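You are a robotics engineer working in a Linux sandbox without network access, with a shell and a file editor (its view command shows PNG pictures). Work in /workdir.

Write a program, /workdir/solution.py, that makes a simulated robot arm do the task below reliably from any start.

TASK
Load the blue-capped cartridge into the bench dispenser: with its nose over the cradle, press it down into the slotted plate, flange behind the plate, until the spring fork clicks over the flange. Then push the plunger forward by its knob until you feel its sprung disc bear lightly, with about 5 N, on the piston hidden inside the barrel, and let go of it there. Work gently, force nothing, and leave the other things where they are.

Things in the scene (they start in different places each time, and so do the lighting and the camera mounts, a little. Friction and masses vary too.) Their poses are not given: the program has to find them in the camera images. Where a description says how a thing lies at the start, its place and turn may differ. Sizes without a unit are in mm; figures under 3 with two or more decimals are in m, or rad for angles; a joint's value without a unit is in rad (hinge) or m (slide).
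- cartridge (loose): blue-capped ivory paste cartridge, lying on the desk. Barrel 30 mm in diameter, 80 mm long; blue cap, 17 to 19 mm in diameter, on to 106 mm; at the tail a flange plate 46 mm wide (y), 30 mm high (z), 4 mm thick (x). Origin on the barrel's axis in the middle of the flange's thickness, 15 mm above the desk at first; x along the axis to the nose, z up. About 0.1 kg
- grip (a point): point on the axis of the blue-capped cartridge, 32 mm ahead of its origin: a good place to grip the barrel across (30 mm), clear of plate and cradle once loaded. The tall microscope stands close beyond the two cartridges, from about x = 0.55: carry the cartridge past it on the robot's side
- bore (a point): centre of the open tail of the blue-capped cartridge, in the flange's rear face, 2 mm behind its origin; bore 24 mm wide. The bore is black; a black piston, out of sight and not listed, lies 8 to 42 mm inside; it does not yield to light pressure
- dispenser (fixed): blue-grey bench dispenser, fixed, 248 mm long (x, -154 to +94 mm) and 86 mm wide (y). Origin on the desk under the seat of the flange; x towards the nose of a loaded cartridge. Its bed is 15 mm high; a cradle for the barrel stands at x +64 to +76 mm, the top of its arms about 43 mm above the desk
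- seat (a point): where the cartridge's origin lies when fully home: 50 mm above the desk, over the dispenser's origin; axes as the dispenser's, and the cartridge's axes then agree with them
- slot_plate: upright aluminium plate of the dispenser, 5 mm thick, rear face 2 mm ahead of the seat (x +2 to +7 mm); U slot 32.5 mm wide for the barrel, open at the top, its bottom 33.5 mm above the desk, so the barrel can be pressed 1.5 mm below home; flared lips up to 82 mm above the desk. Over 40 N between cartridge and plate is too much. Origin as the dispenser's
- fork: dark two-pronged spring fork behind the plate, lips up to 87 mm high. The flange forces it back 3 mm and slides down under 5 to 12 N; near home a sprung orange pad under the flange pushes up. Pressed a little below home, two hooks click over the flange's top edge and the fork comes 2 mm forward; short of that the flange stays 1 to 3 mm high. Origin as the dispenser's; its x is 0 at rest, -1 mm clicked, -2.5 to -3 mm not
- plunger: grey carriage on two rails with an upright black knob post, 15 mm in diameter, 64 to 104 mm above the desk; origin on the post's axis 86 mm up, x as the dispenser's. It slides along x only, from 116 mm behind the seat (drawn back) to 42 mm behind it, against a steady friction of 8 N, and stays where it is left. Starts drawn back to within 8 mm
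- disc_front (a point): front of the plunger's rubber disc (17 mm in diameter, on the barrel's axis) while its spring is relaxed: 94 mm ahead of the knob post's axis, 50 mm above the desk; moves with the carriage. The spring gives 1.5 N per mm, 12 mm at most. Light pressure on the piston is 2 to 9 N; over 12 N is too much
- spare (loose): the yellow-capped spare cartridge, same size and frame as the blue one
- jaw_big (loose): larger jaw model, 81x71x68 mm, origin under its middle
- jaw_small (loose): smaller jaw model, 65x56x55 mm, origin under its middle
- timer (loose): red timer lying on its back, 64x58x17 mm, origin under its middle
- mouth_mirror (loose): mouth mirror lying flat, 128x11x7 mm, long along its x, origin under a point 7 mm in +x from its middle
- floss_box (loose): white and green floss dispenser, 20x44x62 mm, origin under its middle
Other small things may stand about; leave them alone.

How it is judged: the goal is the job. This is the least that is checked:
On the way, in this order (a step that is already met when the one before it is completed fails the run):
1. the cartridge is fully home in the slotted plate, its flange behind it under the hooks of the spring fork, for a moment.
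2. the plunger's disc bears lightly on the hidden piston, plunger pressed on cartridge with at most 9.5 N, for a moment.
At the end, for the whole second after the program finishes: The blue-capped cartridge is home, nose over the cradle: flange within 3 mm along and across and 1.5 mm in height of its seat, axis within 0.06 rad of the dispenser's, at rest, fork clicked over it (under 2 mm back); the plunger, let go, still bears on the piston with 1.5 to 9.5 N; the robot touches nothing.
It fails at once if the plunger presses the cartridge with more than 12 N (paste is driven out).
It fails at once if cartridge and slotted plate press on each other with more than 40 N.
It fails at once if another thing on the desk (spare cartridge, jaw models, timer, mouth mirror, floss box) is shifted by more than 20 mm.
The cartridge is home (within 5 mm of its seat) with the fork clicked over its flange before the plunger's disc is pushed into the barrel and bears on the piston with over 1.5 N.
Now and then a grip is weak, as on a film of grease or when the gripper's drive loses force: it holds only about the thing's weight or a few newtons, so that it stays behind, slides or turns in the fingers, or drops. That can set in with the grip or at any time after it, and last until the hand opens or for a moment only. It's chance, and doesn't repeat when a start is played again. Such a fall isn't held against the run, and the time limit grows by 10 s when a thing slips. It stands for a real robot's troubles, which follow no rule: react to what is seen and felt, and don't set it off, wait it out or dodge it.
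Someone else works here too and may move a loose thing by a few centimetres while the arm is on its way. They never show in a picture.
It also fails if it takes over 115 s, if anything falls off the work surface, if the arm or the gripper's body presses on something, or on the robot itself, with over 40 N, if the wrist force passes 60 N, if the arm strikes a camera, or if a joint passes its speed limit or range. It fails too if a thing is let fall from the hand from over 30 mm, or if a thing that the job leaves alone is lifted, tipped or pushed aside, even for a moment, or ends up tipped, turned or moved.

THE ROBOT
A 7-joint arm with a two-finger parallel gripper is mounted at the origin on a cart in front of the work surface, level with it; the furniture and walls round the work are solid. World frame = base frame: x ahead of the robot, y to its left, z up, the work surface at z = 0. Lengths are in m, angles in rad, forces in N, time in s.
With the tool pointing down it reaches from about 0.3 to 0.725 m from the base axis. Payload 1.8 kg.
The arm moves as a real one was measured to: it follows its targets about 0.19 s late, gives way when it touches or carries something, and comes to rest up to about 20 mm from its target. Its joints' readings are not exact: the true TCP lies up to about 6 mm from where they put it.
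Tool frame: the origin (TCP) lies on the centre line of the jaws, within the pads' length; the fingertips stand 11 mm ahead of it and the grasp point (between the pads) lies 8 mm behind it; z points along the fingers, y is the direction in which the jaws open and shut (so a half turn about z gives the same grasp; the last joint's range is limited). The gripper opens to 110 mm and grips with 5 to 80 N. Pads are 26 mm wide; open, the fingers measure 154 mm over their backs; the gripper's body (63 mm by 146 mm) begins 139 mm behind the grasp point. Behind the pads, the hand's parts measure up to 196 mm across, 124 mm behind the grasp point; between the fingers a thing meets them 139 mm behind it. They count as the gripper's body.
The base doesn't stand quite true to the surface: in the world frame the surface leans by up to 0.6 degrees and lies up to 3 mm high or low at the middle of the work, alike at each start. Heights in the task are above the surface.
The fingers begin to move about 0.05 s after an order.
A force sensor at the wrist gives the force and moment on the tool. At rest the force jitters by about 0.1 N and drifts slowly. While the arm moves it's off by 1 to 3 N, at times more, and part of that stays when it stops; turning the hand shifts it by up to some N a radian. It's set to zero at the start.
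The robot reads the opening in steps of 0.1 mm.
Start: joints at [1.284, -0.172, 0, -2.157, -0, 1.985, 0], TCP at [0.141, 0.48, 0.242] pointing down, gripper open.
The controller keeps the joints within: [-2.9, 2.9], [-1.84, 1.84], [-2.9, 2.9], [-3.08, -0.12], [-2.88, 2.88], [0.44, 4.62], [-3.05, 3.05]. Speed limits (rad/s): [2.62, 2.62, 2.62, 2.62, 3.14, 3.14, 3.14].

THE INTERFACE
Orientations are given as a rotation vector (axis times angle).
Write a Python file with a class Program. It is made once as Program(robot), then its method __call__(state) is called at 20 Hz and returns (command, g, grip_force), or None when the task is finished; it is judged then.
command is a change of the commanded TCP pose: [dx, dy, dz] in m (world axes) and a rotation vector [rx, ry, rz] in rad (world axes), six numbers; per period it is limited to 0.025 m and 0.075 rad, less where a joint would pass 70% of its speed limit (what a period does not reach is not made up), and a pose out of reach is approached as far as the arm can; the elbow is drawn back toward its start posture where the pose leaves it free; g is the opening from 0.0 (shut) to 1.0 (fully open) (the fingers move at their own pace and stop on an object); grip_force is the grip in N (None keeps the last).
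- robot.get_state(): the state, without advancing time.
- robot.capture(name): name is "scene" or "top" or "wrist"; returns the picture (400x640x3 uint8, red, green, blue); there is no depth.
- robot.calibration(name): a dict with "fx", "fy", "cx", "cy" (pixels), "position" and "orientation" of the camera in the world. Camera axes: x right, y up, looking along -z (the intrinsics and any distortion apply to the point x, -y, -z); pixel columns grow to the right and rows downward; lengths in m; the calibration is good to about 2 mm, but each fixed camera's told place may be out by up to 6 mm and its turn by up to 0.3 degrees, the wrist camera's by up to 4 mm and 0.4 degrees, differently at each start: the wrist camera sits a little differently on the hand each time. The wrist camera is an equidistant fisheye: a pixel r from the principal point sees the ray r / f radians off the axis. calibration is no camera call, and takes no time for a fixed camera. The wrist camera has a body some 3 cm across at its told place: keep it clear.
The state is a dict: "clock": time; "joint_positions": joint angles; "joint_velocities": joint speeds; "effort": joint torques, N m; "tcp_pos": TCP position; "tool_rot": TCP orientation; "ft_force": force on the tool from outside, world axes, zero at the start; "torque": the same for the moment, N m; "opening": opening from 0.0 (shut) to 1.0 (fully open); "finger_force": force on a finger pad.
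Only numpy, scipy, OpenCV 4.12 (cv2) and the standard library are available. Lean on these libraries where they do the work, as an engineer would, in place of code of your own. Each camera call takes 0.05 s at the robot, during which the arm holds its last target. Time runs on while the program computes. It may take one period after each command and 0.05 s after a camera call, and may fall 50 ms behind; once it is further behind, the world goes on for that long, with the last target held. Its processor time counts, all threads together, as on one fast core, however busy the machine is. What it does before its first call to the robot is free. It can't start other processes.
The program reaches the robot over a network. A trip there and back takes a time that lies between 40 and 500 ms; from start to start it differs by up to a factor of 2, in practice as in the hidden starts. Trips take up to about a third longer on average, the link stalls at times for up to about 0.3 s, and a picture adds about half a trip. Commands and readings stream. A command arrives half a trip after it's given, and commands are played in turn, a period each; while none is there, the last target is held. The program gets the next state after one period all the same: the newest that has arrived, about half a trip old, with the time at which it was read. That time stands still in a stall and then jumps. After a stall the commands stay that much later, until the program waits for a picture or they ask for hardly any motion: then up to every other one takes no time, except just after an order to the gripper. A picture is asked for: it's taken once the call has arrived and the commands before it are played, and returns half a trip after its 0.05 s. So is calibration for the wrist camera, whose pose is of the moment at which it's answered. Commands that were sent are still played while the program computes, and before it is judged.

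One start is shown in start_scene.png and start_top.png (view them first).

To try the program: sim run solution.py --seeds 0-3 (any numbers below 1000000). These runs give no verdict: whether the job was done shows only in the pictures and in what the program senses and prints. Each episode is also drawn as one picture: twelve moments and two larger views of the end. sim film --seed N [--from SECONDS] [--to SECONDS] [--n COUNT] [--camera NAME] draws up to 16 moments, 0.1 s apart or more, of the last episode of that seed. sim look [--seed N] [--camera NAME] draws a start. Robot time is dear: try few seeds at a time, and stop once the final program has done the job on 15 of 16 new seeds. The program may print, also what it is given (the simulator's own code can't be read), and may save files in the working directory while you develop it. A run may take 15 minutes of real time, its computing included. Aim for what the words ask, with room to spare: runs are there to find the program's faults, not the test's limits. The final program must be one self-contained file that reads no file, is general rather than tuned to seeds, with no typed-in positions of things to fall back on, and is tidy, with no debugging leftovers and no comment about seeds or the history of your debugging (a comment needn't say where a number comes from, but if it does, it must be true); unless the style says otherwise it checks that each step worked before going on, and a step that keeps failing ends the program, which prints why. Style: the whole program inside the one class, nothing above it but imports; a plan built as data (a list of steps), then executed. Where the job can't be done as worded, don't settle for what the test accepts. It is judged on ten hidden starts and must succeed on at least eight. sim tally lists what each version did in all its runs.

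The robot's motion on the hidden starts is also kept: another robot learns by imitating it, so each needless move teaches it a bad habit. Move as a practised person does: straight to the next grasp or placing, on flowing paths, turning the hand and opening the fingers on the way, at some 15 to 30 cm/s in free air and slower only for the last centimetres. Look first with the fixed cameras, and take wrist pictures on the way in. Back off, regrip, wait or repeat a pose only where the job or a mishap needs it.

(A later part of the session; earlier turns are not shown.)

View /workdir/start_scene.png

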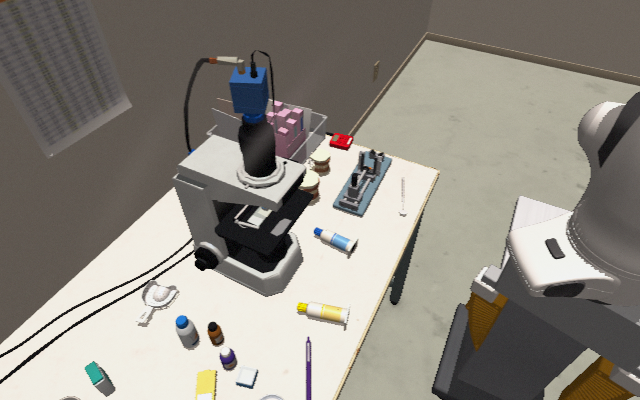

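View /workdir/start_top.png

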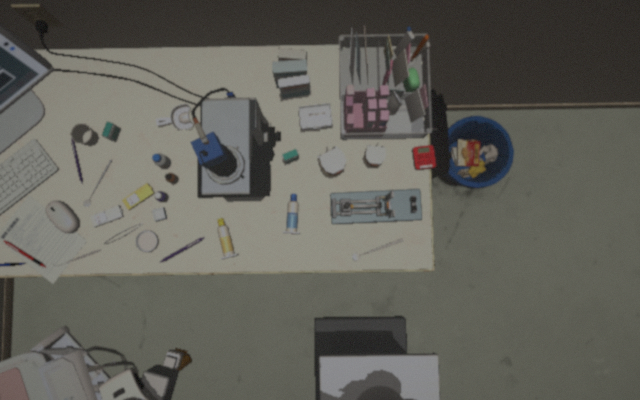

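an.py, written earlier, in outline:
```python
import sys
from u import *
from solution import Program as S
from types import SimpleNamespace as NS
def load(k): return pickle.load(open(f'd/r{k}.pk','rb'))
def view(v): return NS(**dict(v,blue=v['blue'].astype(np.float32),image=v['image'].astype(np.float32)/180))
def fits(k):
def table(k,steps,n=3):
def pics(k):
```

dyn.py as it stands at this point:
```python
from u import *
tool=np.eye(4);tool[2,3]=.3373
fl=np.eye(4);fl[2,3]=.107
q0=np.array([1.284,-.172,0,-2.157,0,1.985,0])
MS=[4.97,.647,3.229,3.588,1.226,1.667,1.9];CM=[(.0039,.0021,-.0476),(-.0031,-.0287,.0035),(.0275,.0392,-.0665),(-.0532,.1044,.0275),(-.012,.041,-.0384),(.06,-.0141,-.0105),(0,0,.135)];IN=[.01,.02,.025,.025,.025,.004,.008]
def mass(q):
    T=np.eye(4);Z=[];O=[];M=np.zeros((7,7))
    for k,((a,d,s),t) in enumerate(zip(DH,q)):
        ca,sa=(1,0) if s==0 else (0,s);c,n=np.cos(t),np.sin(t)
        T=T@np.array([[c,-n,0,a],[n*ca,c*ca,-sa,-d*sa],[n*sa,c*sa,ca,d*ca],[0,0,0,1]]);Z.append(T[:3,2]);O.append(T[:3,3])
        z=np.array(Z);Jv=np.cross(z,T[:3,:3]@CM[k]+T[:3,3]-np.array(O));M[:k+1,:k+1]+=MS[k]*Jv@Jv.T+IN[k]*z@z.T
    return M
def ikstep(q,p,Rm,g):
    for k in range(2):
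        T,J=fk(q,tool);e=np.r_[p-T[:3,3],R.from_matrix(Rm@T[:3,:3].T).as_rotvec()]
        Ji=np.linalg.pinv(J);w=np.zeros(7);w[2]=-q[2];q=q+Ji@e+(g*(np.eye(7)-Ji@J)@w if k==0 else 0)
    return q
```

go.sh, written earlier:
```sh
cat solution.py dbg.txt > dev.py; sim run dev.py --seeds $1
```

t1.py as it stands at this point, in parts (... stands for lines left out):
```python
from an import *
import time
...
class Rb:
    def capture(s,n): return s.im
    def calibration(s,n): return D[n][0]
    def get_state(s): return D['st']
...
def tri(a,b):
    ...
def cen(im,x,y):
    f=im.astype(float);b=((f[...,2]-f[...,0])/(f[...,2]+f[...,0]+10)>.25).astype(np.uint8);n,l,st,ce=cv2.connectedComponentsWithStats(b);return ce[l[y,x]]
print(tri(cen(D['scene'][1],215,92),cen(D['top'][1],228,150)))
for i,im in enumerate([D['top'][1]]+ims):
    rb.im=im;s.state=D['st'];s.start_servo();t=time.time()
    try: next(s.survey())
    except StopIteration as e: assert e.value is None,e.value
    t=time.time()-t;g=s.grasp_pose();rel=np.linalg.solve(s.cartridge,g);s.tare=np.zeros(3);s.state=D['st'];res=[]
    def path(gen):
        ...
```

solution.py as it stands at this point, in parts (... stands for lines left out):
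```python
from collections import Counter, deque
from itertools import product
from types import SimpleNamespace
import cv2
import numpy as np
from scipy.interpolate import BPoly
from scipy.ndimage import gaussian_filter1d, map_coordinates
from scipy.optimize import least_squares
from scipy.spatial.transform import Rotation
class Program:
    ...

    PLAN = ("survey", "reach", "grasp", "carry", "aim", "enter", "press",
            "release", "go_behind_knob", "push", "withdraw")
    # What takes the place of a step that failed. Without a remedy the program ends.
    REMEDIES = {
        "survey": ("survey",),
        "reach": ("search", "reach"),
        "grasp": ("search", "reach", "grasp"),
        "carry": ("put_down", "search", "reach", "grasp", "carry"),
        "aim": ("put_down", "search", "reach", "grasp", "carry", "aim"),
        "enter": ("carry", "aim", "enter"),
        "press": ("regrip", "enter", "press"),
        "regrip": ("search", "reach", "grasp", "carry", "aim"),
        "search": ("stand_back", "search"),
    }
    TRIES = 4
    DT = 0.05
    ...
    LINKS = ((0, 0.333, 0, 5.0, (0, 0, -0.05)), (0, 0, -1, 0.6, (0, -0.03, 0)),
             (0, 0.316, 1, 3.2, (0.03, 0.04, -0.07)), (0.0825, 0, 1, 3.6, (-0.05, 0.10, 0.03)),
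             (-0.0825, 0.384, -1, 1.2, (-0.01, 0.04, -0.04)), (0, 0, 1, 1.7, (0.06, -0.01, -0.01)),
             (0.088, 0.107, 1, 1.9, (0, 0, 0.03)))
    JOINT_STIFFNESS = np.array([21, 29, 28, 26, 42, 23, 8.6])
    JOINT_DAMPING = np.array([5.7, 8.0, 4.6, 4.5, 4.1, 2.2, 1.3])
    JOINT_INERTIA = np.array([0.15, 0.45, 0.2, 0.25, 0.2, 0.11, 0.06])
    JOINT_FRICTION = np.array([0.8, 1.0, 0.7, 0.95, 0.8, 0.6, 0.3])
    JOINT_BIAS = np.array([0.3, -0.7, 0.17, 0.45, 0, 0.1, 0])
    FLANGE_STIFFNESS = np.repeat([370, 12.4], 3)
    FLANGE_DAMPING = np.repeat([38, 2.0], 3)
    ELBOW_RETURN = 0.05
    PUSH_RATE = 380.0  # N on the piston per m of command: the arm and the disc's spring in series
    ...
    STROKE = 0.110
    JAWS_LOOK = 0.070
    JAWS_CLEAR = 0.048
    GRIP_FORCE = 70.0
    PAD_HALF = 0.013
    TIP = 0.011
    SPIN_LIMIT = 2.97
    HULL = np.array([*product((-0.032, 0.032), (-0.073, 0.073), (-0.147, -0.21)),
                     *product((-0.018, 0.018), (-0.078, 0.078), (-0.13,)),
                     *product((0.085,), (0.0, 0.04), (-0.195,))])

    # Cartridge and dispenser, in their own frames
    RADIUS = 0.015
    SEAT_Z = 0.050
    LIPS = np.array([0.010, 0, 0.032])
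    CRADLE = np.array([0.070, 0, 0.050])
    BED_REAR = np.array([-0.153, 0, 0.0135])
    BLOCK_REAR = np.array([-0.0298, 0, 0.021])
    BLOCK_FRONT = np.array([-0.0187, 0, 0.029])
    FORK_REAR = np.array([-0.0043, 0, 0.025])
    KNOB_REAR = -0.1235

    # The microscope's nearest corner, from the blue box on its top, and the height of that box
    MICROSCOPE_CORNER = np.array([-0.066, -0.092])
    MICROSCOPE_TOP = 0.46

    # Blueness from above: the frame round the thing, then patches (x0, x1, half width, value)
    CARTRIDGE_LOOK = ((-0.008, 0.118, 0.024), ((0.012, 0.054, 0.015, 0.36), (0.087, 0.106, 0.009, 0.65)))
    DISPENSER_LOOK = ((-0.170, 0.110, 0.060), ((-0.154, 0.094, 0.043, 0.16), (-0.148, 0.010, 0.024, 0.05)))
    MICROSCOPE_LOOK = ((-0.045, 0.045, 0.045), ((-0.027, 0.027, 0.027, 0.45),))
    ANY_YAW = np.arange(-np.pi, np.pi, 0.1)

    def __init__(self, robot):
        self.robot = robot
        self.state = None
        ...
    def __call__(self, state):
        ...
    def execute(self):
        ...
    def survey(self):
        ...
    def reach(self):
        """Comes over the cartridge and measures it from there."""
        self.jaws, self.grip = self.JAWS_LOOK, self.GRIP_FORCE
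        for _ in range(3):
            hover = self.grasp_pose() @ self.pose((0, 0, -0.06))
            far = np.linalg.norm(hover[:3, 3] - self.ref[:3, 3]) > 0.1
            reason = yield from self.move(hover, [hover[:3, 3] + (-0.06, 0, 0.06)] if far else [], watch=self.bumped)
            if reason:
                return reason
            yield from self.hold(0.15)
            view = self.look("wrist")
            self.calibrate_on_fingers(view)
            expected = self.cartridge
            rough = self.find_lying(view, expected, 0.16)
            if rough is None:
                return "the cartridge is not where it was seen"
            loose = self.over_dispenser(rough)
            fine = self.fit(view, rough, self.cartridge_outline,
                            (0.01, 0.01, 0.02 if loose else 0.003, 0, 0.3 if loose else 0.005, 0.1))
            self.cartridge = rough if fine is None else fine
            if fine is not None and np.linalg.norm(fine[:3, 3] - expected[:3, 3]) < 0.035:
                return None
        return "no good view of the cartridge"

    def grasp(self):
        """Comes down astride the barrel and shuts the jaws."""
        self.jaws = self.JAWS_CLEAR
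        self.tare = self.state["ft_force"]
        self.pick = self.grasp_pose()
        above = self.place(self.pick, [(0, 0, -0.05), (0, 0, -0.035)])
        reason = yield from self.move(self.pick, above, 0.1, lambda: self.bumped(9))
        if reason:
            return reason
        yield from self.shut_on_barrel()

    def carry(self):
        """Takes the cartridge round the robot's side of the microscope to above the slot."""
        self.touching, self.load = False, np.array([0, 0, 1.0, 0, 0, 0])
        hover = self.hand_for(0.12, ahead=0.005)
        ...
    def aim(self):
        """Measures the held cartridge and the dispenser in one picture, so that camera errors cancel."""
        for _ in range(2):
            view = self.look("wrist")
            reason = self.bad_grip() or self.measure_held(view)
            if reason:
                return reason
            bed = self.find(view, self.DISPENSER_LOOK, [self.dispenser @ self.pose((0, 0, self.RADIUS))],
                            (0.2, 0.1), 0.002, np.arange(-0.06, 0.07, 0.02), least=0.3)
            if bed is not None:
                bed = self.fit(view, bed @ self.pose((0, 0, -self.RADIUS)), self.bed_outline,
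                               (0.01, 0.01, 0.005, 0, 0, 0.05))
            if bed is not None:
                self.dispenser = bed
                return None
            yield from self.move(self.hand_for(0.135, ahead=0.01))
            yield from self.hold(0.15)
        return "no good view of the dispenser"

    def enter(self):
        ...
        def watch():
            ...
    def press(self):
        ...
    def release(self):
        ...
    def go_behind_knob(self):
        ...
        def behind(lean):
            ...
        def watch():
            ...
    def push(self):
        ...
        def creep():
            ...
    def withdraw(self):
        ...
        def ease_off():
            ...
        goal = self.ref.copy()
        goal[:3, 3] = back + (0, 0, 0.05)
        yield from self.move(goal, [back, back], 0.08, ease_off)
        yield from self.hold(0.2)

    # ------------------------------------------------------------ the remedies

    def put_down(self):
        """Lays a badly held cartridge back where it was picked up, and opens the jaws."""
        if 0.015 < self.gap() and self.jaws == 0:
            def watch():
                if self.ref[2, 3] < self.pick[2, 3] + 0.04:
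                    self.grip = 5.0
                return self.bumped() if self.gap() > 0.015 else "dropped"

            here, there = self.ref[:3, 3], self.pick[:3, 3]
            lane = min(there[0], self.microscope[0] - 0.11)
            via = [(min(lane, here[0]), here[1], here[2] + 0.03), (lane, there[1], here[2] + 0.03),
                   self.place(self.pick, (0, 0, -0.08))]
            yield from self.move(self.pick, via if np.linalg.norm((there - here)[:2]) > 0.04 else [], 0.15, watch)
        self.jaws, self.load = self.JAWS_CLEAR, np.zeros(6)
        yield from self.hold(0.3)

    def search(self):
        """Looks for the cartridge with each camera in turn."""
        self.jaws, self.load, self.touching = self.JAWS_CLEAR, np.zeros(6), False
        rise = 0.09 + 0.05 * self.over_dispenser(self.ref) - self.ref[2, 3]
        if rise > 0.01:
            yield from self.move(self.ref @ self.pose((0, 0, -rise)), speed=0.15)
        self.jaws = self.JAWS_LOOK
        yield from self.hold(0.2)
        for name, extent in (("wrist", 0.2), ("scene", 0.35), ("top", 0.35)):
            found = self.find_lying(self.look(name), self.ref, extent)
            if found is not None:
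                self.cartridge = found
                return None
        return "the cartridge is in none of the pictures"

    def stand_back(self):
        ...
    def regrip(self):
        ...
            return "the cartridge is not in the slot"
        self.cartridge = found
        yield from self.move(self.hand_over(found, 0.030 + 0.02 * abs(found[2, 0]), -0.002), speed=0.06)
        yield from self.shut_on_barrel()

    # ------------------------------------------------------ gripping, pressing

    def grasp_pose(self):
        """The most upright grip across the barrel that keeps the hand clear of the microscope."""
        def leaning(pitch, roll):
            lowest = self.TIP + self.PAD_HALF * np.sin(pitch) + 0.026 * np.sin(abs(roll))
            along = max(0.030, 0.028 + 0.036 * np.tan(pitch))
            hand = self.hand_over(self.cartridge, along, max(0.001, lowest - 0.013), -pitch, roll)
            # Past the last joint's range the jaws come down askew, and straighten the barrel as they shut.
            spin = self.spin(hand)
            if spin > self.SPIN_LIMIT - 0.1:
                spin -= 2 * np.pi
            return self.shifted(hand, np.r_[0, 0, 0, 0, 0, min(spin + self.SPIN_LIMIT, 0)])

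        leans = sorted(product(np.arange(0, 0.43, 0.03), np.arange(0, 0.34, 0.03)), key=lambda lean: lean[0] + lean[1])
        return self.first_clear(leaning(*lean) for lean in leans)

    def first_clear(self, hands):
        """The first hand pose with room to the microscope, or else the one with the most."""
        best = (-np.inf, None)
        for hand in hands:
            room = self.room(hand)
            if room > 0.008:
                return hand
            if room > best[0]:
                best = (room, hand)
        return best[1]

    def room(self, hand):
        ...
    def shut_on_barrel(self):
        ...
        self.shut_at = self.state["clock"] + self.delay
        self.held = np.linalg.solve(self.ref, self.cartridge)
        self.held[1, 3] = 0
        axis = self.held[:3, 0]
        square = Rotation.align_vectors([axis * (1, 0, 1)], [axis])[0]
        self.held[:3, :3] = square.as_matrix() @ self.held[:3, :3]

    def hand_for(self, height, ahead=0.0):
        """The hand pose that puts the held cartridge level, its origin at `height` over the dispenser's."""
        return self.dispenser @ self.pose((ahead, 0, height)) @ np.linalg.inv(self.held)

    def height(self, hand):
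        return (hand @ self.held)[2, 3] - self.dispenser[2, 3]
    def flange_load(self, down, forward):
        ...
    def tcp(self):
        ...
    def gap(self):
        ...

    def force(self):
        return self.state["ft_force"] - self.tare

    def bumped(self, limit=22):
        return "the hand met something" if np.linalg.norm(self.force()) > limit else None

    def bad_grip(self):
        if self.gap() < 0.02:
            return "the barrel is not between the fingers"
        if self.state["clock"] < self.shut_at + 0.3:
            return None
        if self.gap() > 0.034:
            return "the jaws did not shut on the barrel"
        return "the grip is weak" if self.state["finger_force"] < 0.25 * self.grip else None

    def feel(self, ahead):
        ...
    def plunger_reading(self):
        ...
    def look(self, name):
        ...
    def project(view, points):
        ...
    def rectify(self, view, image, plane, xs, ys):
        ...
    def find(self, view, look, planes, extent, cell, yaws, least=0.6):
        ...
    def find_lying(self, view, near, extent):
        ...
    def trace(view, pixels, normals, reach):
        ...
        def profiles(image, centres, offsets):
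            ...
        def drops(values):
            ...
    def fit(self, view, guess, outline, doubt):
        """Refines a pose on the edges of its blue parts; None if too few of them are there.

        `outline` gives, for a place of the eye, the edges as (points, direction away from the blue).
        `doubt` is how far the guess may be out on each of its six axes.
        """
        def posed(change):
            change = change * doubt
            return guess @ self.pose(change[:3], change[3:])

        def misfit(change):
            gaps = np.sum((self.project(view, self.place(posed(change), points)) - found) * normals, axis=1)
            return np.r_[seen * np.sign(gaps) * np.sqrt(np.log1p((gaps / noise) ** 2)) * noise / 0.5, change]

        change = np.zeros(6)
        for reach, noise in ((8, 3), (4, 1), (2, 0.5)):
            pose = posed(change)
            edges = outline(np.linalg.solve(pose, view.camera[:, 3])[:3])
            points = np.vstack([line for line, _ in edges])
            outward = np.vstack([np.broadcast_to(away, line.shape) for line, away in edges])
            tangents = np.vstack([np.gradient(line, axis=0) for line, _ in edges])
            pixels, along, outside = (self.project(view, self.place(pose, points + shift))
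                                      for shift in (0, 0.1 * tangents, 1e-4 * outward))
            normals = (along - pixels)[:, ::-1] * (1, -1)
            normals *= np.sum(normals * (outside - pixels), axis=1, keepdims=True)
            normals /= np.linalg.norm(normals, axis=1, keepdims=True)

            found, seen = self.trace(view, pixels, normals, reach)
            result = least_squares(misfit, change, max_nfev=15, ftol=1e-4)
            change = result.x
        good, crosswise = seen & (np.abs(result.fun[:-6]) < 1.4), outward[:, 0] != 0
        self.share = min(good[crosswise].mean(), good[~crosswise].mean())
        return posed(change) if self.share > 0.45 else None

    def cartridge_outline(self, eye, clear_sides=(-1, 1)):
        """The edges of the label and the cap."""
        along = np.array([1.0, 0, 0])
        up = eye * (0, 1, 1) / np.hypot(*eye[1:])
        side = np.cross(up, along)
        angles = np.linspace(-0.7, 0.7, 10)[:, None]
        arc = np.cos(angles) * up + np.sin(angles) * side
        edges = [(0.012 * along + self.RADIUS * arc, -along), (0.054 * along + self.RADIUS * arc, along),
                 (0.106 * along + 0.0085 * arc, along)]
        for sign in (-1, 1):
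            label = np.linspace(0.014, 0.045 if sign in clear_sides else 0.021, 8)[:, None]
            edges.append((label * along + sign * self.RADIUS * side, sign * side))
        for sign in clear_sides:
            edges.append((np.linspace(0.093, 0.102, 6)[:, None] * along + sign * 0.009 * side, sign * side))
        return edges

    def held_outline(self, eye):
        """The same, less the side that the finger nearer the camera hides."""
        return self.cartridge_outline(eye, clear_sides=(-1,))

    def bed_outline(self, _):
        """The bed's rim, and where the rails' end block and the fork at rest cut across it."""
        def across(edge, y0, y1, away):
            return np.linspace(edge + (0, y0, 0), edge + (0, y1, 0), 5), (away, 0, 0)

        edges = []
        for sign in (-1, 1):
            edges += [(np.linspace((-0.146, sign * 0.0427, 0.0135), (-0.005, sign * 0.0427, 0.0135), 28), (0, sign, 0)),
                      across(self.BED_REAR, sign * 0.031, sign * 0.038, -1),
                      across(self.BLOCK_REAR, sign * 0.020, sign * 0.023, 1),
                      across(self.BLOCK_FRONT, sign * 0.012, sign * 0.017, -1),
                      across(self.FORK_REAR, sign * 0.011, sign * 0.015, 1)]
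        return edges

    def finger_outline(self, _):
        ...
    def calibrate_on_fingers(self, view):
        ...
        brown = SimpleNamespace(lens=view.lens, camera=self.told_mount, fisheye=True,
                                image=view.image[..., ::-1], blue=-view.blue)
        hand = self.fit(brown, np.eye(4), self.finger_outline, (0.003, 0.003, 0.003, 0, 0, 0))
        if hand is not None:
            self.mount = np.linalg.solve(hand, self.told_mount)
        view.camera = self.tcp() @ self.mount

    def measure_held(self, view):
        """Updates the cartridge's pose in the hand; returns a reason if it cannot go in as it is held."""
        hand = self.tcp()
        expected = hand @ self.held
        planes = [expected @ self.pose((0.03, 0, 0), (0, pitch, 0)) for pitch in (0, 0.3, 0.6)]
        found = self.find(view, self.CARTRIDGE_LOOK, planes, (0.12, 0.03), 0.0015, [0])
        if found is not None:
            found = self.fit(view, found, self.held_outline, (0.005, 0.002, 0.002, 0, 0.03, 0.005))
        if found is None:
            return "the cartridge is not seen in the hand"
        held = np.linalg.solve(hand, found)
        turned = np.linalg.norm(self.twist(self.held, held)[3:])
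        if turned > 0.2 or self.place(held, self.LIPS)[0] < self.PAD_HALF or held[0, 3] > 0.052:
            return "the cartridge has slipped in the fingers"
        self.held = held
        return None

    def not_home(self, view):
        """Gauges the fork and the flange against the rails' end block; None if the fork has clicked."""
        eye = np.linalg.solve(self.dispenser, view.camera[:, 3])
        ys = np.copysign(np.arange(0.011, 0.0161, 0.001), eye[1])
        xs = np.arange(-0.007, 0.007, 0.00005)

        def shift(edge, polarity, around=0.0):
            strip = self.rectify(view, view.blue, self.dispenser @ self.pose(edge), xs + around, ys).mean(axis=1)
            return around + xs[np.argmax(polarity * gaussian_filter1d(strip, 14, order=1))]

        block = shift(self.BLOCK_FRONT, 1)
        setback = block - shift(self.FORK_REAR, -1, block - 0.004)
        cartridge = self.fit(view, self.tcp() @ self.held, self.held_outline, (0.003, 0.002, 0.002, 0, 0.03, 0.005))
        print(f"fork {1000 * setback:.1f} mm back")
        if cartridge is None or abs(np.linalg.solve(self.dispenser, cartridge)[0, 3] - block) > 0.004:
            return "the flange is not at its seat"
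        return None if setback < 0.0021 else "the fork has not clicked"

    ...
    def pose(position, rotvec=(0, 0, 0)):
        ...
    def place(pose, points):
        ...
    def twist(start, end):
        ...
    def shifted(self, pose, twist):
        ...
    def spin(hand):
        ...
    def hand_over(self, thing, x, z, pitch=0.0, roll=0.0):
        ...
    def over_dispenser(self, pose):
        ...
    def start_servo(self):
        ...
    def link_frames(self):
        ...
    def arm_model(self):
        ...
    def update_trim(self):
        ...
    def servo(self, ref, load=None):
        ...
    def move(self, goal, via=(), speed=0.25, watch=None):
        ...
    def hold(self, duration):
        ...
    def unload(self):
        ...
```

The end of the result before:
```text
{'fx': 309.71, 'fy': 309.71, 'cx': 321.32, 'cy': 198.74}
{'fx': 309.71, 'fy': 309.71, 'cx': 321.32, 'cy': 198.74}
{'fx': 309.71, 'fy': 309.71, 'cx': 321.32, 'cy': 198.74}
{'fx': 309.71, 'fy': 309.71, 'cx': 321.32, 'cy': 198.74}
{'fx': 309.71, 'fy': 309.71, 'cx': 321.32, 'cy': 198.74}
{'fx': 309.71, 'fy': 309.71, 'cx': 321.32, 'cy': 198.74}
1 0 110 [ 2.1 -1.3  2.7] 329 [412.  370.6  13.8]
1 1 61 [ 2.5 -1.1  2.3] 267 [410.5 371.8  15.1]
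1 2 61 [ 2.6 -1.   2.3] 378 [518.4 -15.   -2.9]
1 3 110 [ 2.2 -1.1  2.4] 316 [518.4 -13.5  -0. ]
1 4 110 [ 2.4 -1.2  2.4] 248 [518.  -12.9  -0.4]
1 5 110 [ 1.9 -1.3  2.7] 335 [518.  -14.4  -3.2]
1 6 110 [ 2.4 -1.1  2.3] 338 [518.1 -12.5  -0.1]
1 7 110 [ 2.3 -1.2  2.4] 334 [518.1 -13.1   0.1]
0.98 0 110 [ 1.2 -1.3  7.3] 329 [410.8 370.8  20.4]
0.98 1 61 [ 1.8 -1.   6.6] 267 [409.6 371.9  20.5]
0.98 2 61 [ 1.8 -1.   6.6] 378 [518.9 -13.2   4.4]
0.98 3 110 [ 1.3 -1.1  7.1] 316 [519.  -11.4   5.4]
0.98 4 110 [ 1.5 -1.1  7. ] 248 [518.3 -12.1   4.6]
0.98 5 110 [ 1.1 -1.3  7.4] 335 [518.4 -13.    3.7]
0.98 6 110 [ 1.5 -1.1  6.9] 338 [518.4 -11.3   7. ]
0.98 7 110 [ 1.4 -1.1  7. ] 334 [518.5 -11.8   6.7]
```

```bash
cd /workdir; cat > t6.py <<'E'
from an import *
from dyn import tool
L,P=pickle.load(open('d/ex1.pk','rb'));vs=[]
def bed(e): 
    E=[]
    for sg in(-1,1):E+=[(np.linspace((-.146,sg*.043,.0135),(.08,sg*.043,.0135),40),(0,sg,0)),(np.linspace((-.154,sg*.031,.0135),(-.154,sg*.038,.0135),5),(-1,0,0)),(np.linspace((.094,sg*.02,.0135),(.094,sg*.038,.0135),5),(1,0,0))]
    return E
def play(Q):
    sg=np.zeros(7)
    for a,b in zip(Q[:-1],Q[1:]): sg=np.clip(sg+(b-a)/3e-4,-1,1)
    return sg
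A=[];B=[];G=[]
def add(g,sts,v,r):
    sg=play([x['joint_positions'] for x in sts]);T,J=fk(sts[-1]['joint_positions'],tool);Jp=J[:3]+np.cross(J[3:].T,r[:3,3]-T[:3,3]).T
    A.append(np.vstack([Jp,J[5:]*.1])*sg);B.append(np.r_[r[:3,3],.1*np.arctan2(r[1,0],r[0,0])]);G.append(g);print(g,sg.round(1),(B[-1]*1e3).round(1),A[-1].sum(1).round(2))
for i,(c,im,st,_) in enumerate(P[:8]):
    f=(im/np.array([206,201,192])).astype(np.float32);v=NS(lens=dict(c),fisheye=1,camera=s.pose(c['position'],c['orientation']),image=f,blue=(f[...,2]-f[...,0])/(f[...,2]+f[...,0]+.1))
    r=s.fit(v,s.pose((.518,-.012,0),(0,0,-1.823)),bed,(.01,.01,.01,0,0,.05)) if i>1 else s.fit(v,s.pose((.412,.371,.012),(0,0,-.085)),s.cartridge_outline,(.01,.01,.02,0,0,.05))
    add(int(i>1),[l[0] for l in L if l[0]['clock']<st['clock']]+[st],v,r)
for k,js in((0,(2,3,4,5)),(1,(2,3))):
  L,V,F=load(k)
  for j in js:
    v=view(V[j]);r=s.fit(v,s.pose((.519,-.011,-.002),(0,0,-1.823)),s.bed_outline,(.01,.01,.01,0,0,.05))
    if (k,j)!=(0,2):add(2,[l['st'] for l in L[:V[j]['i']]]+[v.st],v,r)
A=np.array(A);B=np.array(B);G=np.array(G)
for g in range(3):A[G==g]-=A[G==g].mean(0);B[G==g]-=B[G==g].mean(0)
a=A.reshape(-1,7);b=B.ravel();x=-(a.sum(1)@b)/(a.sum(1)@a.sum(1));print(x,b.std(),(b+a.sum(1)*x).std())
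x=np.linalg.lstsq(a,-b,rcond=None)[0];print(x*1e3,(b+a@x).std())
E
python3 t6.py
```

```text
0 [-1.  1.  1.  1.  1.  1. -1.] [412.  370.6  13.8  -9. ] [ 0.38  0.69 -0.06  0.04]
0 [-1.  1.  1. -1.  1.  1. -1.] [410.5 371.8  15.1  -8.5] [-0.56 -0.17 -0.87  0.02]
1 [-1.  1.  1.  1. -1.  1.  1.] [ 518.4  -15.    -2.9 -182.5] [ 0.81 -0.55  0.03 -0.05]
1 [-1.  1.  1. -1.  1.  1.  1.] [ 518.4  -13.5   -0.  -182.2] [-0.46  0.25 -0.83 -0.17]
1 [-1.  1.  1. -1.  1.  1.  1.] [ 518.   -12.9   -0.3 -182. ] [-0.52  0.2  -0.79 -0.18]
1 [-1. -1.  1. -1.  1. -1. -1.] [ 518.   -14.4   -3.2 -182.3] [-0.73  0.48  0.06  0.04]
1 [ 1.  1. -1.  1.  1. -1.  1.] [ 518.1  -12.5   -0.1 -182.3] [-0.37  0.31 -0.23 -0.16]
1 [-1. -1. -1. -1.  1. -1. -1.] [ 518.1  -13.1    0.1 -182.2] [-0.8  -0.77 -0.   -0.16]
2 [-1.   1.   1.  -0.5  0.1  1.   1. ] [ 517.8  -10.2   -0.2 -182. ] [-0.26  0.04 -0.64 -0.11]
2 [-1.   0.3  1.   1.   1.  -1.   1. ] [ 518.3  -12.5    1.3 -182.6] [ 0.22  0.19  0.17 -0.18]
2 [-1.   0.3  1.   1.   1.  -1.   1. ] [ 518.8   -9.4    0.2 -181.9] [ 0.21  0.2   0.16 -0.17]
2 [-1.  1.  1.  1.  1.  1.  1.] [ 519.4  -11.7   -0.8 -182.3] [ 0.84  0.11  0.05 -0.17]
2 [-1.  1.  1. -1. -1.  1.  1.] [ 517.9   -9.6   -0.6 -182.1] [-0.6  -0.14 -0.84 -0.03]
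-8.31330537802643e-05 0.0007839352277241174 0.0007833149575357645
[-0.6425  0.1031  0.688  -0.1774  0.1716  0.0744 -0.2463] 0.0007588868308444156
```

```bash
cd /workdir; python3 - <<'E'
s=open('solution.py').read()
def rep(a,b):
    global s
    assert s.count(a)==1,(s.count(a),a); s=s.replace(a,b)
def between(a,b,new):
    global s
    i=s.index(a);j=s.index(b,i);s=s[:i]+new+s[j:]
between("            bed = self.find(view, self.DISPENSER_LOOK, [self.dispenser @","            if bed is not None:\n                self.dispenser = bed",'''            bed = self.measure_dispenser(view)
''')
between("    def measure_held","    def not_home",'''    def measure_dispenser(self, view):
        """The dispenser's pose, roughly from its orange pad and then finely from its edges."""
        red, green = view.image[..., 0], view.image[..., 1]
        orange = SimpleNamespace(**{**vars(view), "blue": (red - green) / (red + green + 0.1)})
        lift = self.pose((0, 0, self.ORANGE_PAD_Z))
        pad = self.find(orange, self.ORANGE_PAD_LOOK, [self.dispenser @ lift], (0.03, 0.045), 0.001, [0])
        if pad is None:
            return None
        return self.fit(view, pad @ np.linalg.inv(lift), self.bed_outline, (0.005, 0.005, 0.005, 0, 0, 0.05))

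    def measure_held(self, view):
        """Updates the cartridge's pose in the hand; returns a reason if it cannot go in as it is held."""
        hand = self.tcp()
        middle = hand @ self.held @ self.pose((0.03, 0, 0))
        rough = self.find(view, self.LABEL_LOOK, [middle], (0.07, 0.025), 0.001, [0], least=0.5)
        if rough is not None:
            rough = rough @ self.pose((0.03, 0, 0))
            rough[:3, 3] -= middle[:3, 1] * (middle[:3, 1] @ (rough[:3, 3] - middle[:3, 3]))
            rough = self.fit(view, rough @ self.pose((-0.03, 0, 0)), self.held_outline, (0.005, 0.002, 0.003, 0, 0.1, 0.003))
        if rough is None:
            return "the cartridge is not seen in the hand"
        turned = np.linalg.norm(self.twist(middle, rough)[3:])
        if turned < 0.08:
            # One view tells a small pitch less well than the grasp on the level desk did.
            level = self.shifted(rough, np.r_[0, 0, 0, self.twist(rough, middle)[3:]])
            level = self.fit(view, level, self.held_outline, (0.005, 0.002, 0.003, 0, 0.003, 0.003))
            rough = rough if level is None else level
        self.held = np.linalg.solve(hand, rough)
        return "the cartridge has slipped in the fingers" if turned > 0.2 or not self.fits_dispenser() else None

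''')
between("    def cartridge_outline","    def bed_outline",'''    def cartridge_outline(self, eye, held=False):
        """The edges of the label and the cap. When held, a finger hides one side and the hand the tip."""
        along = np.array([1.0, 0, 0])
        up = eye * (0, 1, 1) / np.hypot(*eye[1:])
        side = np.cross(up, along)

        def arc(x, radius, spread, away):
            angles = np.linspace(-spread, spread, 10)[:, None]
            return x * along + radius * (np.cos(angles) * up + np.sin(angles) * side), away * along

        def flank(x0, x1, radius, sign):
            return np.linspace(x0, x1, 7)[:, None] * along + sign * radius * side, sign * side

        edges = [arc(0.012, self.RADIUS, 0.7, -1), arc(0.0537, self.RADIUS, 0.5, 1), arc(0.0861, 0.012, 0.35, -1),
                 flank(0.014, 0.045, self.RADIUS, -1), flank(0.094, 0.100, 0.0086, -1)]
        if held:
            return edges + [flank(0.013, 0.018, self.RADIUS, 1)]
        return edges + [flank(0.014, 0.045, self.RADIUS, 1), flank(0.094, 0.100, 0.0086, 1), arc(0.1062, 0.0085, 0.7, 1)]

    def held_outline(self, eye):
        return self.cartridge_outline(eye, held=True)

''')
rep("    DISPENSER_LOOK =","    LABEL_LOOK = ((0.0, 0.066, 0.012), ((0.012, 0.054, 0.015, 0.36),))\n    ORANGE_PAD_LOOK = ((-0.008, 0.008, 0.016), ((-0.0025, 0.0025, 0.01, 0.35),))\n    DISPENSER_LOOK =")
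rep("    BED_REAR =","    ORANGE_PAD_Z = 0.041\n    BED_REAR =")
rep("0.0427, 0.0135), (-0.005, sign * 0.0427","0.043, 0.0135), (-0.005, sign * 0.043")
rep("[-0.153, 0, 0.0135]","[-0.1537, 0, 0.0135]")
between("    def grasp_pose","    def first_clear",'''    def grasp_pose(self):
        """The most upright grip across the barrel that keeps the hand clear of the microscope."""
        def leaning(pitch, roll):
            along = np.clip(0.028 + 0.036 * np.tan(pitch), 0.031, 0.044)
            hand = self.hand_over(self.cartridge, along, 0.004 + 0.009 * pitch + 0.022 * roll, -pitch, roll)
            # Past the last joint's range the jaws come down askew, and straighten the barrel as they shut.
            spin = self.spin(hand)
            if spin > self.SPIN_LIMIT - 0.1:
                spin -= 2 * np.pi
            return self.shifted(hand, np.r_[0, 0, 0, 0, 0, min(spin + self.SPIN_LIMIT, 0)])

        leans = [lean for lean in product(np.arange(0, 0.43, 0.03), np.arange(0, 0.22, 0.03))
                 if lean[0] + 1.5 * lean[1] < 0.5]
        leans.sort(key=lambda lean: lean[0] + 1.5 * lean[1])
        # The steep ones only serve to draw the cartridge out into the open.
        return self.first_clear(leaning(*lean) for lean in leans + [(0.6, 0), (0.7, 0), (0.8, 0)])

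''')
rep('''    def hand_for(self''','''    def fits_dispenser(self):
        """Whether the fingers, holding the cartridge as they do, stay clear of the plate and the cradle."""
        return self.place(self.held, self.LIPS)[0] > self.PAD_HALF - 0.002 and self.place(self.held, self.CRADLE_ARMS)[0] < -self.PAD_HALF

    def hand_for(self''')
rep("    CRADLE = np.array([0.070, 0, 0.050])\n","    CRADLE = np.array([0.070, 0, 0.050])\n    CRADLE_ARMS = np.array([0.064, 0, -0.007])\n")
rep('''            if fine is not None and np.linalg.norm(fine[:3, 3] - expected[:3, 3]) < 0.035:
                return None
''','''            self.pick = self.grasp_pose()
            shift = self.twist(hover, self.pick @ self.pose((0, 0, -0.06)))
            if fine is not None and np.linalg.norm(shift[:3]) < 0.035 and np.linalg.norm(shift[3:5]) < 0.16:
                return None
''')
rep('''            expected = self.cartridge
            rough = self.find_lying(view, expected, 0.16)''','''            rough = self.find_lying(view, self.cartridge, 0.16)''')
between("        self.pick = self.grasp_pose()\n        above","    def carry",'''        above = self.place(self.pick, [(0, 0, -0.05), (0, 0, -0.035)])
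        reason = yield from self.move(self.pick, above, 0.08, self.landed_on_something)
        if reason:
            return reason
        yield from self.shut_on_barrel()
        if not self.fits_dispenser():
            self.pick = self.shifted(self.pick, np.r_[-0.07 * self.cartridge[:3, 0], 0, 0, 0])
            return "the microscope allows only a steep grip here"

''')
rep('''"grasp": ("search", "reach", "grasp"),''','''"grasp": ("put_down", "search", "reach", "grasp"),''')
rep('''    def bad_grip(self):''','''    def landed_on_something(self):
        return self.bumped(8) if self.state["tcp_pos"][2] > self.pick[2, 3] + 0.007 else None

    def bad_grip(self):''')
between("    def put_down","    def search",'''    def put_down(self):
        """Lays a badly held cartridge down where it was picked up, or short of it, and opens the jaws."""
        def watch():
            if np.linalg.norm(self.ref[:3, 3] - there) < 0.02:
                self.grip = 5.0
            return self.bumped() if self.gap() > 0.015 else "dropped"

        if self.gap() > 0.015 and self.jaws == 0:
            here, there = self.ref[:3, 3], self.pick[:3, 3]
            via = [(here + there) / 2 + (0, 0, 0.02), there + (0, 0, 0.015)]
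            if np.linalg.norm((there - here)[:2]) > 0.1:
                lane = min(there[0], self.microscope[0] - 0.13)
                via = [(min(lane, here[0]), here[1], here[2] + 0.04), (lane, there[1], here[2] + 0.06),
                       self.place(self.pick, (0, 0, -0.08))]
            yield from self.move(self.pick, via, 0.15, watch)
        self.jaws, self.load = self.JAWS_CLEAR, np.zeros(6)
        yield from self.hold(0.25)

''')
open('solution.py','w').write(s)
E
cat > t7.py <<'E'
from an import *
import time
s.told_mount=None
for k in range(int(sys.argv[1]),int(sys.argv[2])):
    L,V,F=load(k)
    if s.told_mount is None:s.state=V[1]['st'];s.told_mount=np.linalg.solve(s.tcp(),V[1]['camera'])
    for j,vv in enumerate(V):
      s.state=vv['st'];v=view(vv)
      if vv['step']=='reach':
        s.calibrate_on_fingers(v);s.dispenser=L[vv['i']]['disp'];r=s.find_lying(v,s.tcp(),.16);s.cartridge=s.fit(v,r,s.cartridge_outline,(.01,.01,.004,0,.005,.1))
      if vv['step'] in('aim','carry') and V[j-1]['step']=='reach':
        i=[i for i in range(V[j-1]['i'],vv['i']) if L[i]['st']['finger_force']>50][0];s.ref=s.pose(L[i]['st']['tcp_pos'],L[i]['st']['tool_rot']);s.hold=lambda t:[];s.delay=0;list(s.shut_on_barrel());h0=s.held.copy()
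        v.camera=s.tcp()@s.mount;t=time.time();fs=[];F0=s.fit
        def fit(*a): r=F0(*a);fs.append((round(s.share,2),None if r is None else s.twist(s.tcp()@h0,r)[3:].round(3)@(s.tcp()@h0)[:3,1]));return r
        s.fit=fit;r=s.measure_held(v);del s.fit;d=s.measure_dispenser(v)
        print(k,j,r,(h0[:3,3]*1e3).round(1),((s.held-h0)[:3,3]*1e3).round(1),[(a,None if b is None else round(b,3)) for a,b in fs].__repr__().replace('np.float64',''),'| %.2f'%s.share,None if d is None else (d[:3,3]*1e3).round(1),'%.2f'%(time.time()-t))
E
python3 t7.py 0 6
```

```text
0 2 None [36.7  0.  -0.3] [-1.1 -0.2  2.4] [((0.57), (0.008)), ((0.57), (-0.0))] | 0.97 [519.6  -4.8  -5. ] 0.10
1 2 None [32.   0.   1.9] [ 0.8 -0.4  0.9] [((0.86), (0.004)), ((0.86), (-0.0))] | 1.00 [518.7  -9.2  -5.4] 0.06
2 4 None [32.1  0.   6.6] [ 1.  -0.4 -0.1] [((0.62), (-0.005)), ((0.67), (-0.0))] | 1.00 [528.1 -18.6  -5. ] 0.13
3 4 None [ 41.5   0.  -12.5] [-0.7 -0.5 -1.5] [((0.67), (0.005)), ((0.67), (0.001))] | 0.71 [568.6 -35.1  -1.5] 0.09
3 10 the cartridge is not seen in the hand [ 48.8   0.  -11.7] [0. 0. 0.] [((0.37), None)] | 0.60 [570.  -33.3  -0.3] 0.08
3 14 the cartridge is not seen in the hand [ 48.5   0.  -10.9] [0. 0. 0.] [((0.33), None)] | 0.60 [569.4 -33.9  -0.2] 0.08
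3 18 the cartridge is not seen in the hand [ 50.3   0.  -11.5] [0. 0. 0.] [((0.33), None)] | 0.60 [569.4 -33.8  -0.1] 0.08
4 6 None [27.2  0.  19. ] [ 0.3 -0.4 -0.5] [((0.52), (0.018)), ((0.62), (0.001))] | 0.95 [581.9 -15.   -4.6] 0.09
4 11 None [27.2  0.  18.2] [ 0.5 -0.4 -1.1] [((0.67), (0.022)), ((0.7), (0.001))] | 0.95 [582.  -14.9  -4.8] 0.11
4 14 None [27.6  0.  20.4] [ 2.  -0.1 -5.3] [((0.57), (0.049)), ((0.24), None)] | 0.95 [582.2 -14.9  -4.9] 0.11
4 17 None [27.8  0.  20.6] [ 0.6 -0.4 -1. ] [((0.57), (0.029)), ((0.62), (0.001))] | 0.97 [582.2 -15.   -5. ] 0.11
5 2 None [29.7  0.  -0.3] [ 0.2 -0.8  1. ] [((0.52), (-0.004)), ((0.57), (0.0))] | 0.97 [566.8 -28.9  -3.3] 0.11
5 6 None [30.2  0.  -0.2] [-0.1 -0.2  0.2] [((0.86), (0.01)), ((0.86), (0.001))] | 0.97 [566.8 -29.3  -3.1] 0.09
5 10 None [30.3  0.   0.8] [-0.  -0.2  0.4] [((0.86), (0.01)), ((0.9), (0.001))] | 0.97 [566.5 -29.2  -4.8] 0.09
5 14 None [30.2  0.  -0.8] [-0.3 -0.1  0.4] [((0.86), (0.007)), ((0.86), (0.0))] | 0.97 [566.7 -29.5  -3.1] 0.11
```

```bash
cd /workdir; python3 - <<'E'
s=open('solution.py').read()
def rep(a,b):
    global s
    assert s.count(a)==1,(s.count(a),a); s=s.replace(a,b)
rep("min(good[crosswise].mean(), good[~crosswise].mean())","min(good[crosswise].mean(), good.mean())")
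rep('''        edges = [arc(0.012, self.RADIUS, 0.7, -1), arc(0.0537, self.RADIUS, 0.5, 1), arc(0.0861, 0.012, 0.35, -1),
                 flank(0.014, 0.045, self.RADIUS, -1), flank(0.094, 0.100, 0.0086, -1)]
        if held:
            return edges + [flank(0.013, 0.018, self.RADIUS, 1)]
        return edges + [flank(0.014, 0.045, self.RADIUS, 1), flank(0.094, 0.100, 0.0086, 1), arc(0.1062, 0.0085, 0.7, 1)]
''','''        label_end = 0.017 if held else 0.045
        edges = [arc(0.012, self.RADIUS, 0.7, -1), arc(0.0537, self.RADIUS, 0.5, 1), arc(0.0861, 0.012, 0.35, -1),
                 flank(0.013, label_end, self.RADIUS, -1), flank(0.013, label_end, self.RADIUS, 1),
                 flank(0.094, 0.100, 0.0086, -1)]
        return edges if held else edges + [flank(0.094, 0.100, 0.0086, 1), arc(0.1062, 0.0085, 0.7, 1)]
''')
rep("When held, a finger hides one side and the hand the tip.","When it is held, the hand hides some of them.")
rep('''        if rough is not None:
            rough = rough @ self.pose((0.03, 0, 0))
            rough[:3, 3] -= middle[:3, 1] * (middle[:3, 1] @ (rough[:3, 3] - middle[:3, 3]))
            rough = self.fit(view, rough @ self.pose((-0.03, 0, 0)), self.held_outline, (0.005, 0.002, 0.003, 0, 0.1, 0.003))
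''','''        if rough is not None:
            slid = np.linalg.solve(middle, rough)[0, 3]
            rough = self.fit(view, middle @ self.pose((slid, 0, 0)), self.held_outline, (0.005, 0.001, 0.003, 0, 0.1, 0.003))
''')
rep("(0.005, 0.002, 0.003, 0, 0.003, 0.003)","(0.005, 0.001, 0.003, 0, 0.003, 0.003)")
open('solution.py','w').write(s)
E
python3 t7.py 0 6; OMP_NUM_THREADS=1 python3 t1.py 2>&1| cut -c1-200|tail -5
```

```text
0 2 None [36.7  0.  -0.3] [-1.  -1.   2.3] [((0.73), (0.018)), ((0.84), (-0.0))] | 0.97 [519.6  -4.8  -5. ] 0.11
1 2 None [32.  0.  2.] [ 1.  -0.6  0.5] [((0.9), (0.029)), ((0.9), (0.002))] | 1.00 [518.7  -9.2  -5.4] 0.08
2 4 None [32.2  0.   6.5] [ 1.1 -0.6 -0.4] [((0.92), (0.005)), ((0.94), (-0.0))] | 1.00 [528.1 -18.6  -5. ] 0.10
3 4 None [ 41.5   0.  -12.5] [-0.7 -0.5 -1.7] [((0.65), (0.006)), ((0.71), (0.001))] | 0.73 [568.6 -35.1  -1.5] 0.15
3 10 the cartridge is not seen in the hand [ 48.8   0.  -11.4] [0. 0. 0.] [((0.37), None)] | 0.60 [570.  -33.3  -0.3] 0.06
3 14 the cartridge is not seen in the hand [ 48.5   0.  -10.9] [0. 0. 0.] [((0.33), None)] | 0.60 [569.4 -33.9  -0.2] 0.10
3 18 the cartridge is not seen in the hand [ 50.3   0.  -11.5] [0. 0. 0.] [((0.37), None)] | 0.60 [569.4 -33.8  -0.1] 0.07
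4 6 None [27.2  0.  18.9] [ 0.4 -0.8 -0.7] [((0.67), (0.021)), ((0.67), (0.002))] | 0.95 [581.9 -15.   -4.6] 0.08
4 11 None [27.2  0.  18.1] [ 0.6 -0.7 -1.4] [((0.73), (0.024)), ((0.73), (0.002))] | 0.95 [582.  -14.9  -4.8] 0.08
4 14 None [27.6  0.  20.3] [ 0.7 -0.8 -1.3] [((0.67), (0.05)), ((0.63), (0.002))] | 0.95 [582.2 -14.9  -4.9] 0.11
4 17 None [27.8  0.  20.5] [ 0.7 -0.9 -1.2] [((0.63), (0.03)), ((0.63), (0.002))] | 0.97 [582.2 -15.   -5. ] 0.09
5 2 None [29.6  0.  -0.3] [ 1.1 -1.1 -1. ] [((0.76), (0.033)), ((0.76), (0.002))] | 0.97 [566.8 -28.9  -3.3] 0.13
5 6 None [30.2  0.  -0.2] [ 0.1 -0.4 -0.3] [((0.82), (0.032)), ((0.78), (0.002))] | 0.97 [566.8 -29.3  -3.1] 0.11
5 10 None [30.3  0.   0.7] [ 0.1 -0.4 -0. ] [((0.9), (0.03)), ((0.9), (0.002))] | 0.97 [566.5 -29.2  -4.8] 0.07
5 14 None [30.2  0.  -0.8] [-0.1 -0.4 -0.1] [((0.9), (0.025)), ((0.92), (0.002))] | 0.97 [566.7 -29.5  -3.1] 0.07
             ^^^
  File "/workdir/solution.py", line 172, in grasp
    above = self.place(self.pick, [(0, 0, -0.05), (0, 0, -0.035)])
                       ^^^^^^^^^
AttributeError: 'Program' object has no attribute 'pick'
```

```bash
cd /workdir; sed -i 's/if turned < 0.08:/if turned < 0.1:/' solution.py; sed -i 's/g=s.grasp_pose();/g=s.pick=s.grasp_pose();/' t1.py; OMP_NUM_THREADS=1 python3 t1.py 2>&1| cut -c1-200 | grep -v '\[31.  0.  4.\] \[.0. .0. .0.\].*16 |'; sh go.sh 4-5; sh go.sh 8-9
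```

```text
[0.6205 0.36   0.4622]
3 [0.559 0.271] -1.80 0.86 t0.26 [31.  0.  4.] [ 0. -0.  0.] 2.0s  78  99 | 1.6s  78  99 | 2.8s  53  18 | 2.4s 225  99 | 2.0s  53  99 lean 0.00
4 [0.556 0.274] -1.80 0.82 t0.23 [42.  0.  7.] [ 0.   -0.36  0.  ] 2.5s  29  99 | 1.6s   9  99 | 2.6s   9  18 | 2.4s 202  99 | 2.0s  79  99 lean 0.00
5 [0.565 0.274] -1.68 0.73 t0.23 [31.  0.  7.] [ 0.12 -0.    0.  ] 2.5s  19  99 | 1.6s  11  99 | 2.3s  12  16 | 2.4s 240  99 | 2.0s  65  99 lean 0.00
6 [0.562 0.283] -1.64 0.86 t0.24 [31.  0.  4.] [ 0. -0. -0.] 2.0s  97  99 | 1.6s  97  99 | 2.5s  65  18 | 2.4s 159  99 | 2.0s   9  99 lean 0.12
7 [0.556 0.271] -1.70 0.85 t0.24 [31.  0.  4.] [-0. -0. -0.] 2.4s  67  99 | 1.6s  67  99 | 2.5s  60  18 | 2.4s 159  99 | 2.0s  11  99 lean 0.15
8 [0.568 0.271] -1.42 0.76 t0.22 [44.  0.  9.] [ 0.  -0.6  0. ] 2.6s  60  99 | 1.6s  27  99 | 2.5s  27  18 | 2.4s 146  99 | 2.0s  45  99 lean 0.00
9 [0.565 0.277] -1.44 0.86 t0.25 [31.  0.  4.] [-0.   -0.   -0.19] 2.7s  14  99 | 1.6s  14  99 | 2.3s  14  10 | 2.4s 248  99 | 2.0s  76  99 lean 0.00
10 [0.562 0.274] -1.76 0.84 t0.27 [31.  0.  4.] [ 0. -0. -0.] 2.1s  58  99 | 1.6s  58  99 | 2.8s  39  18 | 2.4s 261  99 | 2.0s  87  99 lean 0.00
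11 [0.565 0.277] -1.80 0.87 t0.27 [32.  0.  5.] [ 0.   -0.12  0.  ] 2.5s  17  99 | 1.6s  10  99 | 2.3s  10  18 | 2.4s 181  99 | 2.0s  30  99 lean 0.00
12 [0.562 0.274] -1.72 0.85 t0.26 [31.  0.  4.] [-0. -0. -0.] 2.1s  35  99 | 1.6s  35  99 | 2.8s  26  18 | 2.4s 184  99 | 2.0s  11  99 lean 0.00
13 [0.556 0.283] -1.70 0.87 t0.27 [31.  0.  4.] [ 0. -0.  0.] 2.1s  19  99 | 1.6s  19  99 | 2.9s  19  18 | 2.4s 186  99 | 2.0s  13  99 lean 0.00
14 [0.565 0.277] -1.40 0.88 t0.23 [31.  0.  4.] [-0.   -0.   -0.07] 2.6s  17  99 | 1.6s  17  99 | 2.3s  15  11 | 2.4s 233  99 | 2.0s  61  99 lean 0.00
15 [0.568 0.283] -1.80 0.84 t0.27 [36.  0.  6.] [ 0.   -0.21 -0.  ] 2.5s  19  99 | 1.6s   8  99 | 2.5s   8  18 | 2.4s 224  99 | 2.0s  85  99 lean 0.00
16 [0.565 0.277] -1.66 0.82 t0.22 [31.  0.  4.] [-0. -0. -0.] 2.1s  47  99 | 1.6s  47  99 | 2.9s  26  18 | 2.4s 204  99 | 2.0s  30  99 lean 0.00
17 [0.562 0.274] -1.64 0.86 t0.26 [31.  0.  4.] [-0. -0. -0.] 2.3s  29  99 | 1.6s  29  99 | 2.5s  28  18 | 2.4s 198  99 | 2.0s  24  99 lean 0.00
18 [0.565 0.277] -1.78 0.87 t0.22 [31.  0.  5.] [ 0.06 -0.   -0.  ] 2.8s  12  99 | 1.6s  11  99 | 2.4s  11  18 | 2.4s 260  99 | 2.0s  91  99 lean 0.00
19 [0.565 0.277] -1.78 0.87 t0.26 [31.  0.  4.] [-0. -0.  0.] 2.5s  60  99 | 1.6s  60  99 | 2.6s  59  18 | 2.4s 180  99 | 2.0s   9  99 lean 0.00
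20 [0.553 0.271] -1.56 0.79 t0.55 [31.  0.  4.] [-0.   -0.   -0.07] 2.6s  16  99 | 1.6s  16  99 | 2.3s  14  10 | 2.4s 252  99 | 2.0s  78  99 lean 0.00
21 [0.559 0.277] -1.78 0.88 t0.25 [31.  0.  6.] [ 0.09 -0.03 -0.  ] 2.5s  14  99 | 1.6s   8  99 | 2.4s   8  18 | 2.4s 250  99 | 2.0s  88  99 lean 0.00
22 [0.556 0.274] -1.50 0.84 t0.22 [31.  0.  4.] [-0. -0. -0.] 2.5s  37  99 | 1.6s  37  99 | 2.2s  36  12 | 2.4s 230  99 | 2.0s  56  99 lean 0.00
23 [0.562 0.271] -1.76 0.86 t0.22 [31.  0.  4.] [ 0. -0.  0.] 2.0s  69  99 | 1.6s  69  99 | 2.6s  44  18 | 2.4s 190  99 | 2.0s  16  99 lean 0.00
24 [0.559 0.28 ] -1.58 0.87 t0.23 [31.  0.  4.] [ 0. -0.  0.] 2.0s  43  99 | 1.6s  43  99 | 2.9s  33  18 | 2.4s 229  99 | 2.0s  54  99 lean 0.00
25 [0.565 0.271] -1.64 0.84 t0.25 [31.  0.  4.] [-0. -0. -0.] 2.2s  86  99 | 1.6s  86  99 | 2.9s  57  18 | 2.4s 190  99 | 2.0s  16  99 lean 0.00
26 [0.562 0.283] -1.48 0.87 t0.21 [31.  0.  4.] [-0. -0. -0.] 2.6s  14  99 | 1.6s  14  99 | 2.2s  14   6 | 2.4s 244  99 | 2.0s  71  99 lean 0.00
27 [0.562 0.274] -1.66 0.86 t0.25 [31.  0.  4.] [-0. -0. -0.] 2.2s  60  99 | 1.6s  60  99 | 2.4s  46  18 | 2.4s 203  99 | 2.0s  29  99 lean 0.00
28 [0.568 0.277] -1.80 0.87 t0.26 [31.  0.  4.] [ 0. -0. -0.] 2.0s  97  99 | 1.6s  97  99 | 2.9s  67  18 | 2.4s 237  99 | 2.0s  67  99 lean 0.00
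29 [0.559 0.277] -1.68 0.87 t0.26 [31.  0.  4.] [-0. -0. -0.] 2.1s  63  99 | 1.6s  63  99 | 2.8s  40  18 | 2.4s 234  99 | 2.0s  61  99 lean 0.00
30 [0.568 0.274] -1.52 0.88 t0.29 [31.  0.  8.] [ 0.18 -0.    0.  ] 2.5s  19  99 | 1.6s   9  99 | 2.4s   9  18 | 2.4s 248  99 | 2.0s  72  99 lean 0.00
31 [0.568 0.268] -1.58 0.87 t0.27 [31.  0.  4.] [-0. -0. -0.] 2.3s  63  99 | 1.6s  63  99 | 2.5s  50  18 | 2.4s 225  99 | 2.0s  51  99 lean 0.00
32 [0.559 0.271] -1.66 0.86 t0.27 [31.  0.  4.] [ 0. -0.  0.] 2.6s  18  99 | 1.6s  18  99 | 2.4s  18  18 | 2.4s 253  99 | 2.0s  79  99 lean 0.00
33 [0.556 0.28 ] -1.70 0.88 t0.27 [31.  0.  4.] [ 0. -0. -0.] 2.2s  67  99 | 1.6s  67  99 | 2.5s  50  18 | 2.4s 237  99 | 2.0s  64  99 lean 0.00
34 [0.556 0.28 ] -1.50 0.87 t0.24 [31.  0.  4.] [ 0. -0. -0.] 2.3s  90  99 | 1.6s  90  99 | 2.5s  88  18 | 2.4s 251  99 | 2.0s  77  99 lean 0.00
35 [0.562 0.274] -1.36 0.86 t0.21 [31.  0.  5.] [-0.   -0.06 -0.  ] 2.6s  13  99 | 1.6s  10  99 | 2.2s  10   9 | 2.4s 209  99 | 2.0s  62  99 lean 0.00
seed 4: ran (30.25 s, 0.32 s of it while the program computed)
  peaks (forces smoothed over 0.04 s; joint_speed as a share of its limit): {'wrist_N': 25.87, 'joint_speed': 0.38}
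  printed:
    grasp failed at 6.8 s: the microscope allows only a steep grip here
    fork 0.8 mm back
    the disc bears with 4.4 N after 53 mm
    done: cartridge loaded, plunger on the piston
    log 6 delay 0.30 told [  66.5   22.7 -209.4] mount [  66.    22.6 -212. ]
seed 5: ran (32.22 s, 0.64 s of it while the program computed)
  peaks (forces smoothed over 0.04 s; joint_speed as a share of its limit): {'wrist_N': 40.11, 'joint_speed': 0.49}
  printed:
    fork 2.7 mm back
    fork 3.1 mm back
    press failed at 13.7 s: the fork has not clicked
    press failed at 17.0 s: the fingers slide on the barrel
    fork 0.5 mm back
    the disc bears with 4.7 N after 59 mm
    done: cartridge loaded, plunger on the piston
    log 7 delay 0.35 told [  66.5   22.7 -209.4] mount [  62.8   21.4 -208.4]
seed 4 drawn, picture: /workdir/pics/film_10_4.png
seed 5 drawn, picture: /workdir/pics/film_10_5.png
2 run
seed 8: ran (28.55 s, 0.25 s of it while the program computed)
  peaks (forces smoothed over 0.04 s; joint_speed as a share of its limit): {'wrist_N': 27.49, 'joint_speed': 0.49}; upsets: ['cartridge was moved 16 mm at 2.8 s']
  printed:
    grasp failed at 5.9 s: the microscope allows only a steep grip here
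    fork 0.3 mm back
    the disc bears with 4.5 N after 33 mm
    done: cartridge loaded, plunger on the piston
    log 9 delay 0.34 told [  66.5   22.7 -209.4] mount [  66.7   23.8 -207.4]
seed 9: ran (23.5 s, 0.25 s of it while the program computed)
  peaks (forces smoothed over 0.04 s; joint_speed as a share of its limit): {'wrist_N': 26.3, 'joint_speed': 0.5}; upsets: ['cartridge was moved 22 mm at 2.7 s']
  printed:
    fork 1.0 mm back
    the disc bears with 4.4 N after 52 mm
    done: cartridge loaded, plunger on the piston
    log 8 delay 0.40 told [  66.5   22.7 -209.4] mount [  66.9   21.  -209.9]
seed 8 drawn, picture: /workdir/pics/film_12_8.png
seed 9 drawn, picture: /workdir/pics/film_12_9.png
2 run
```

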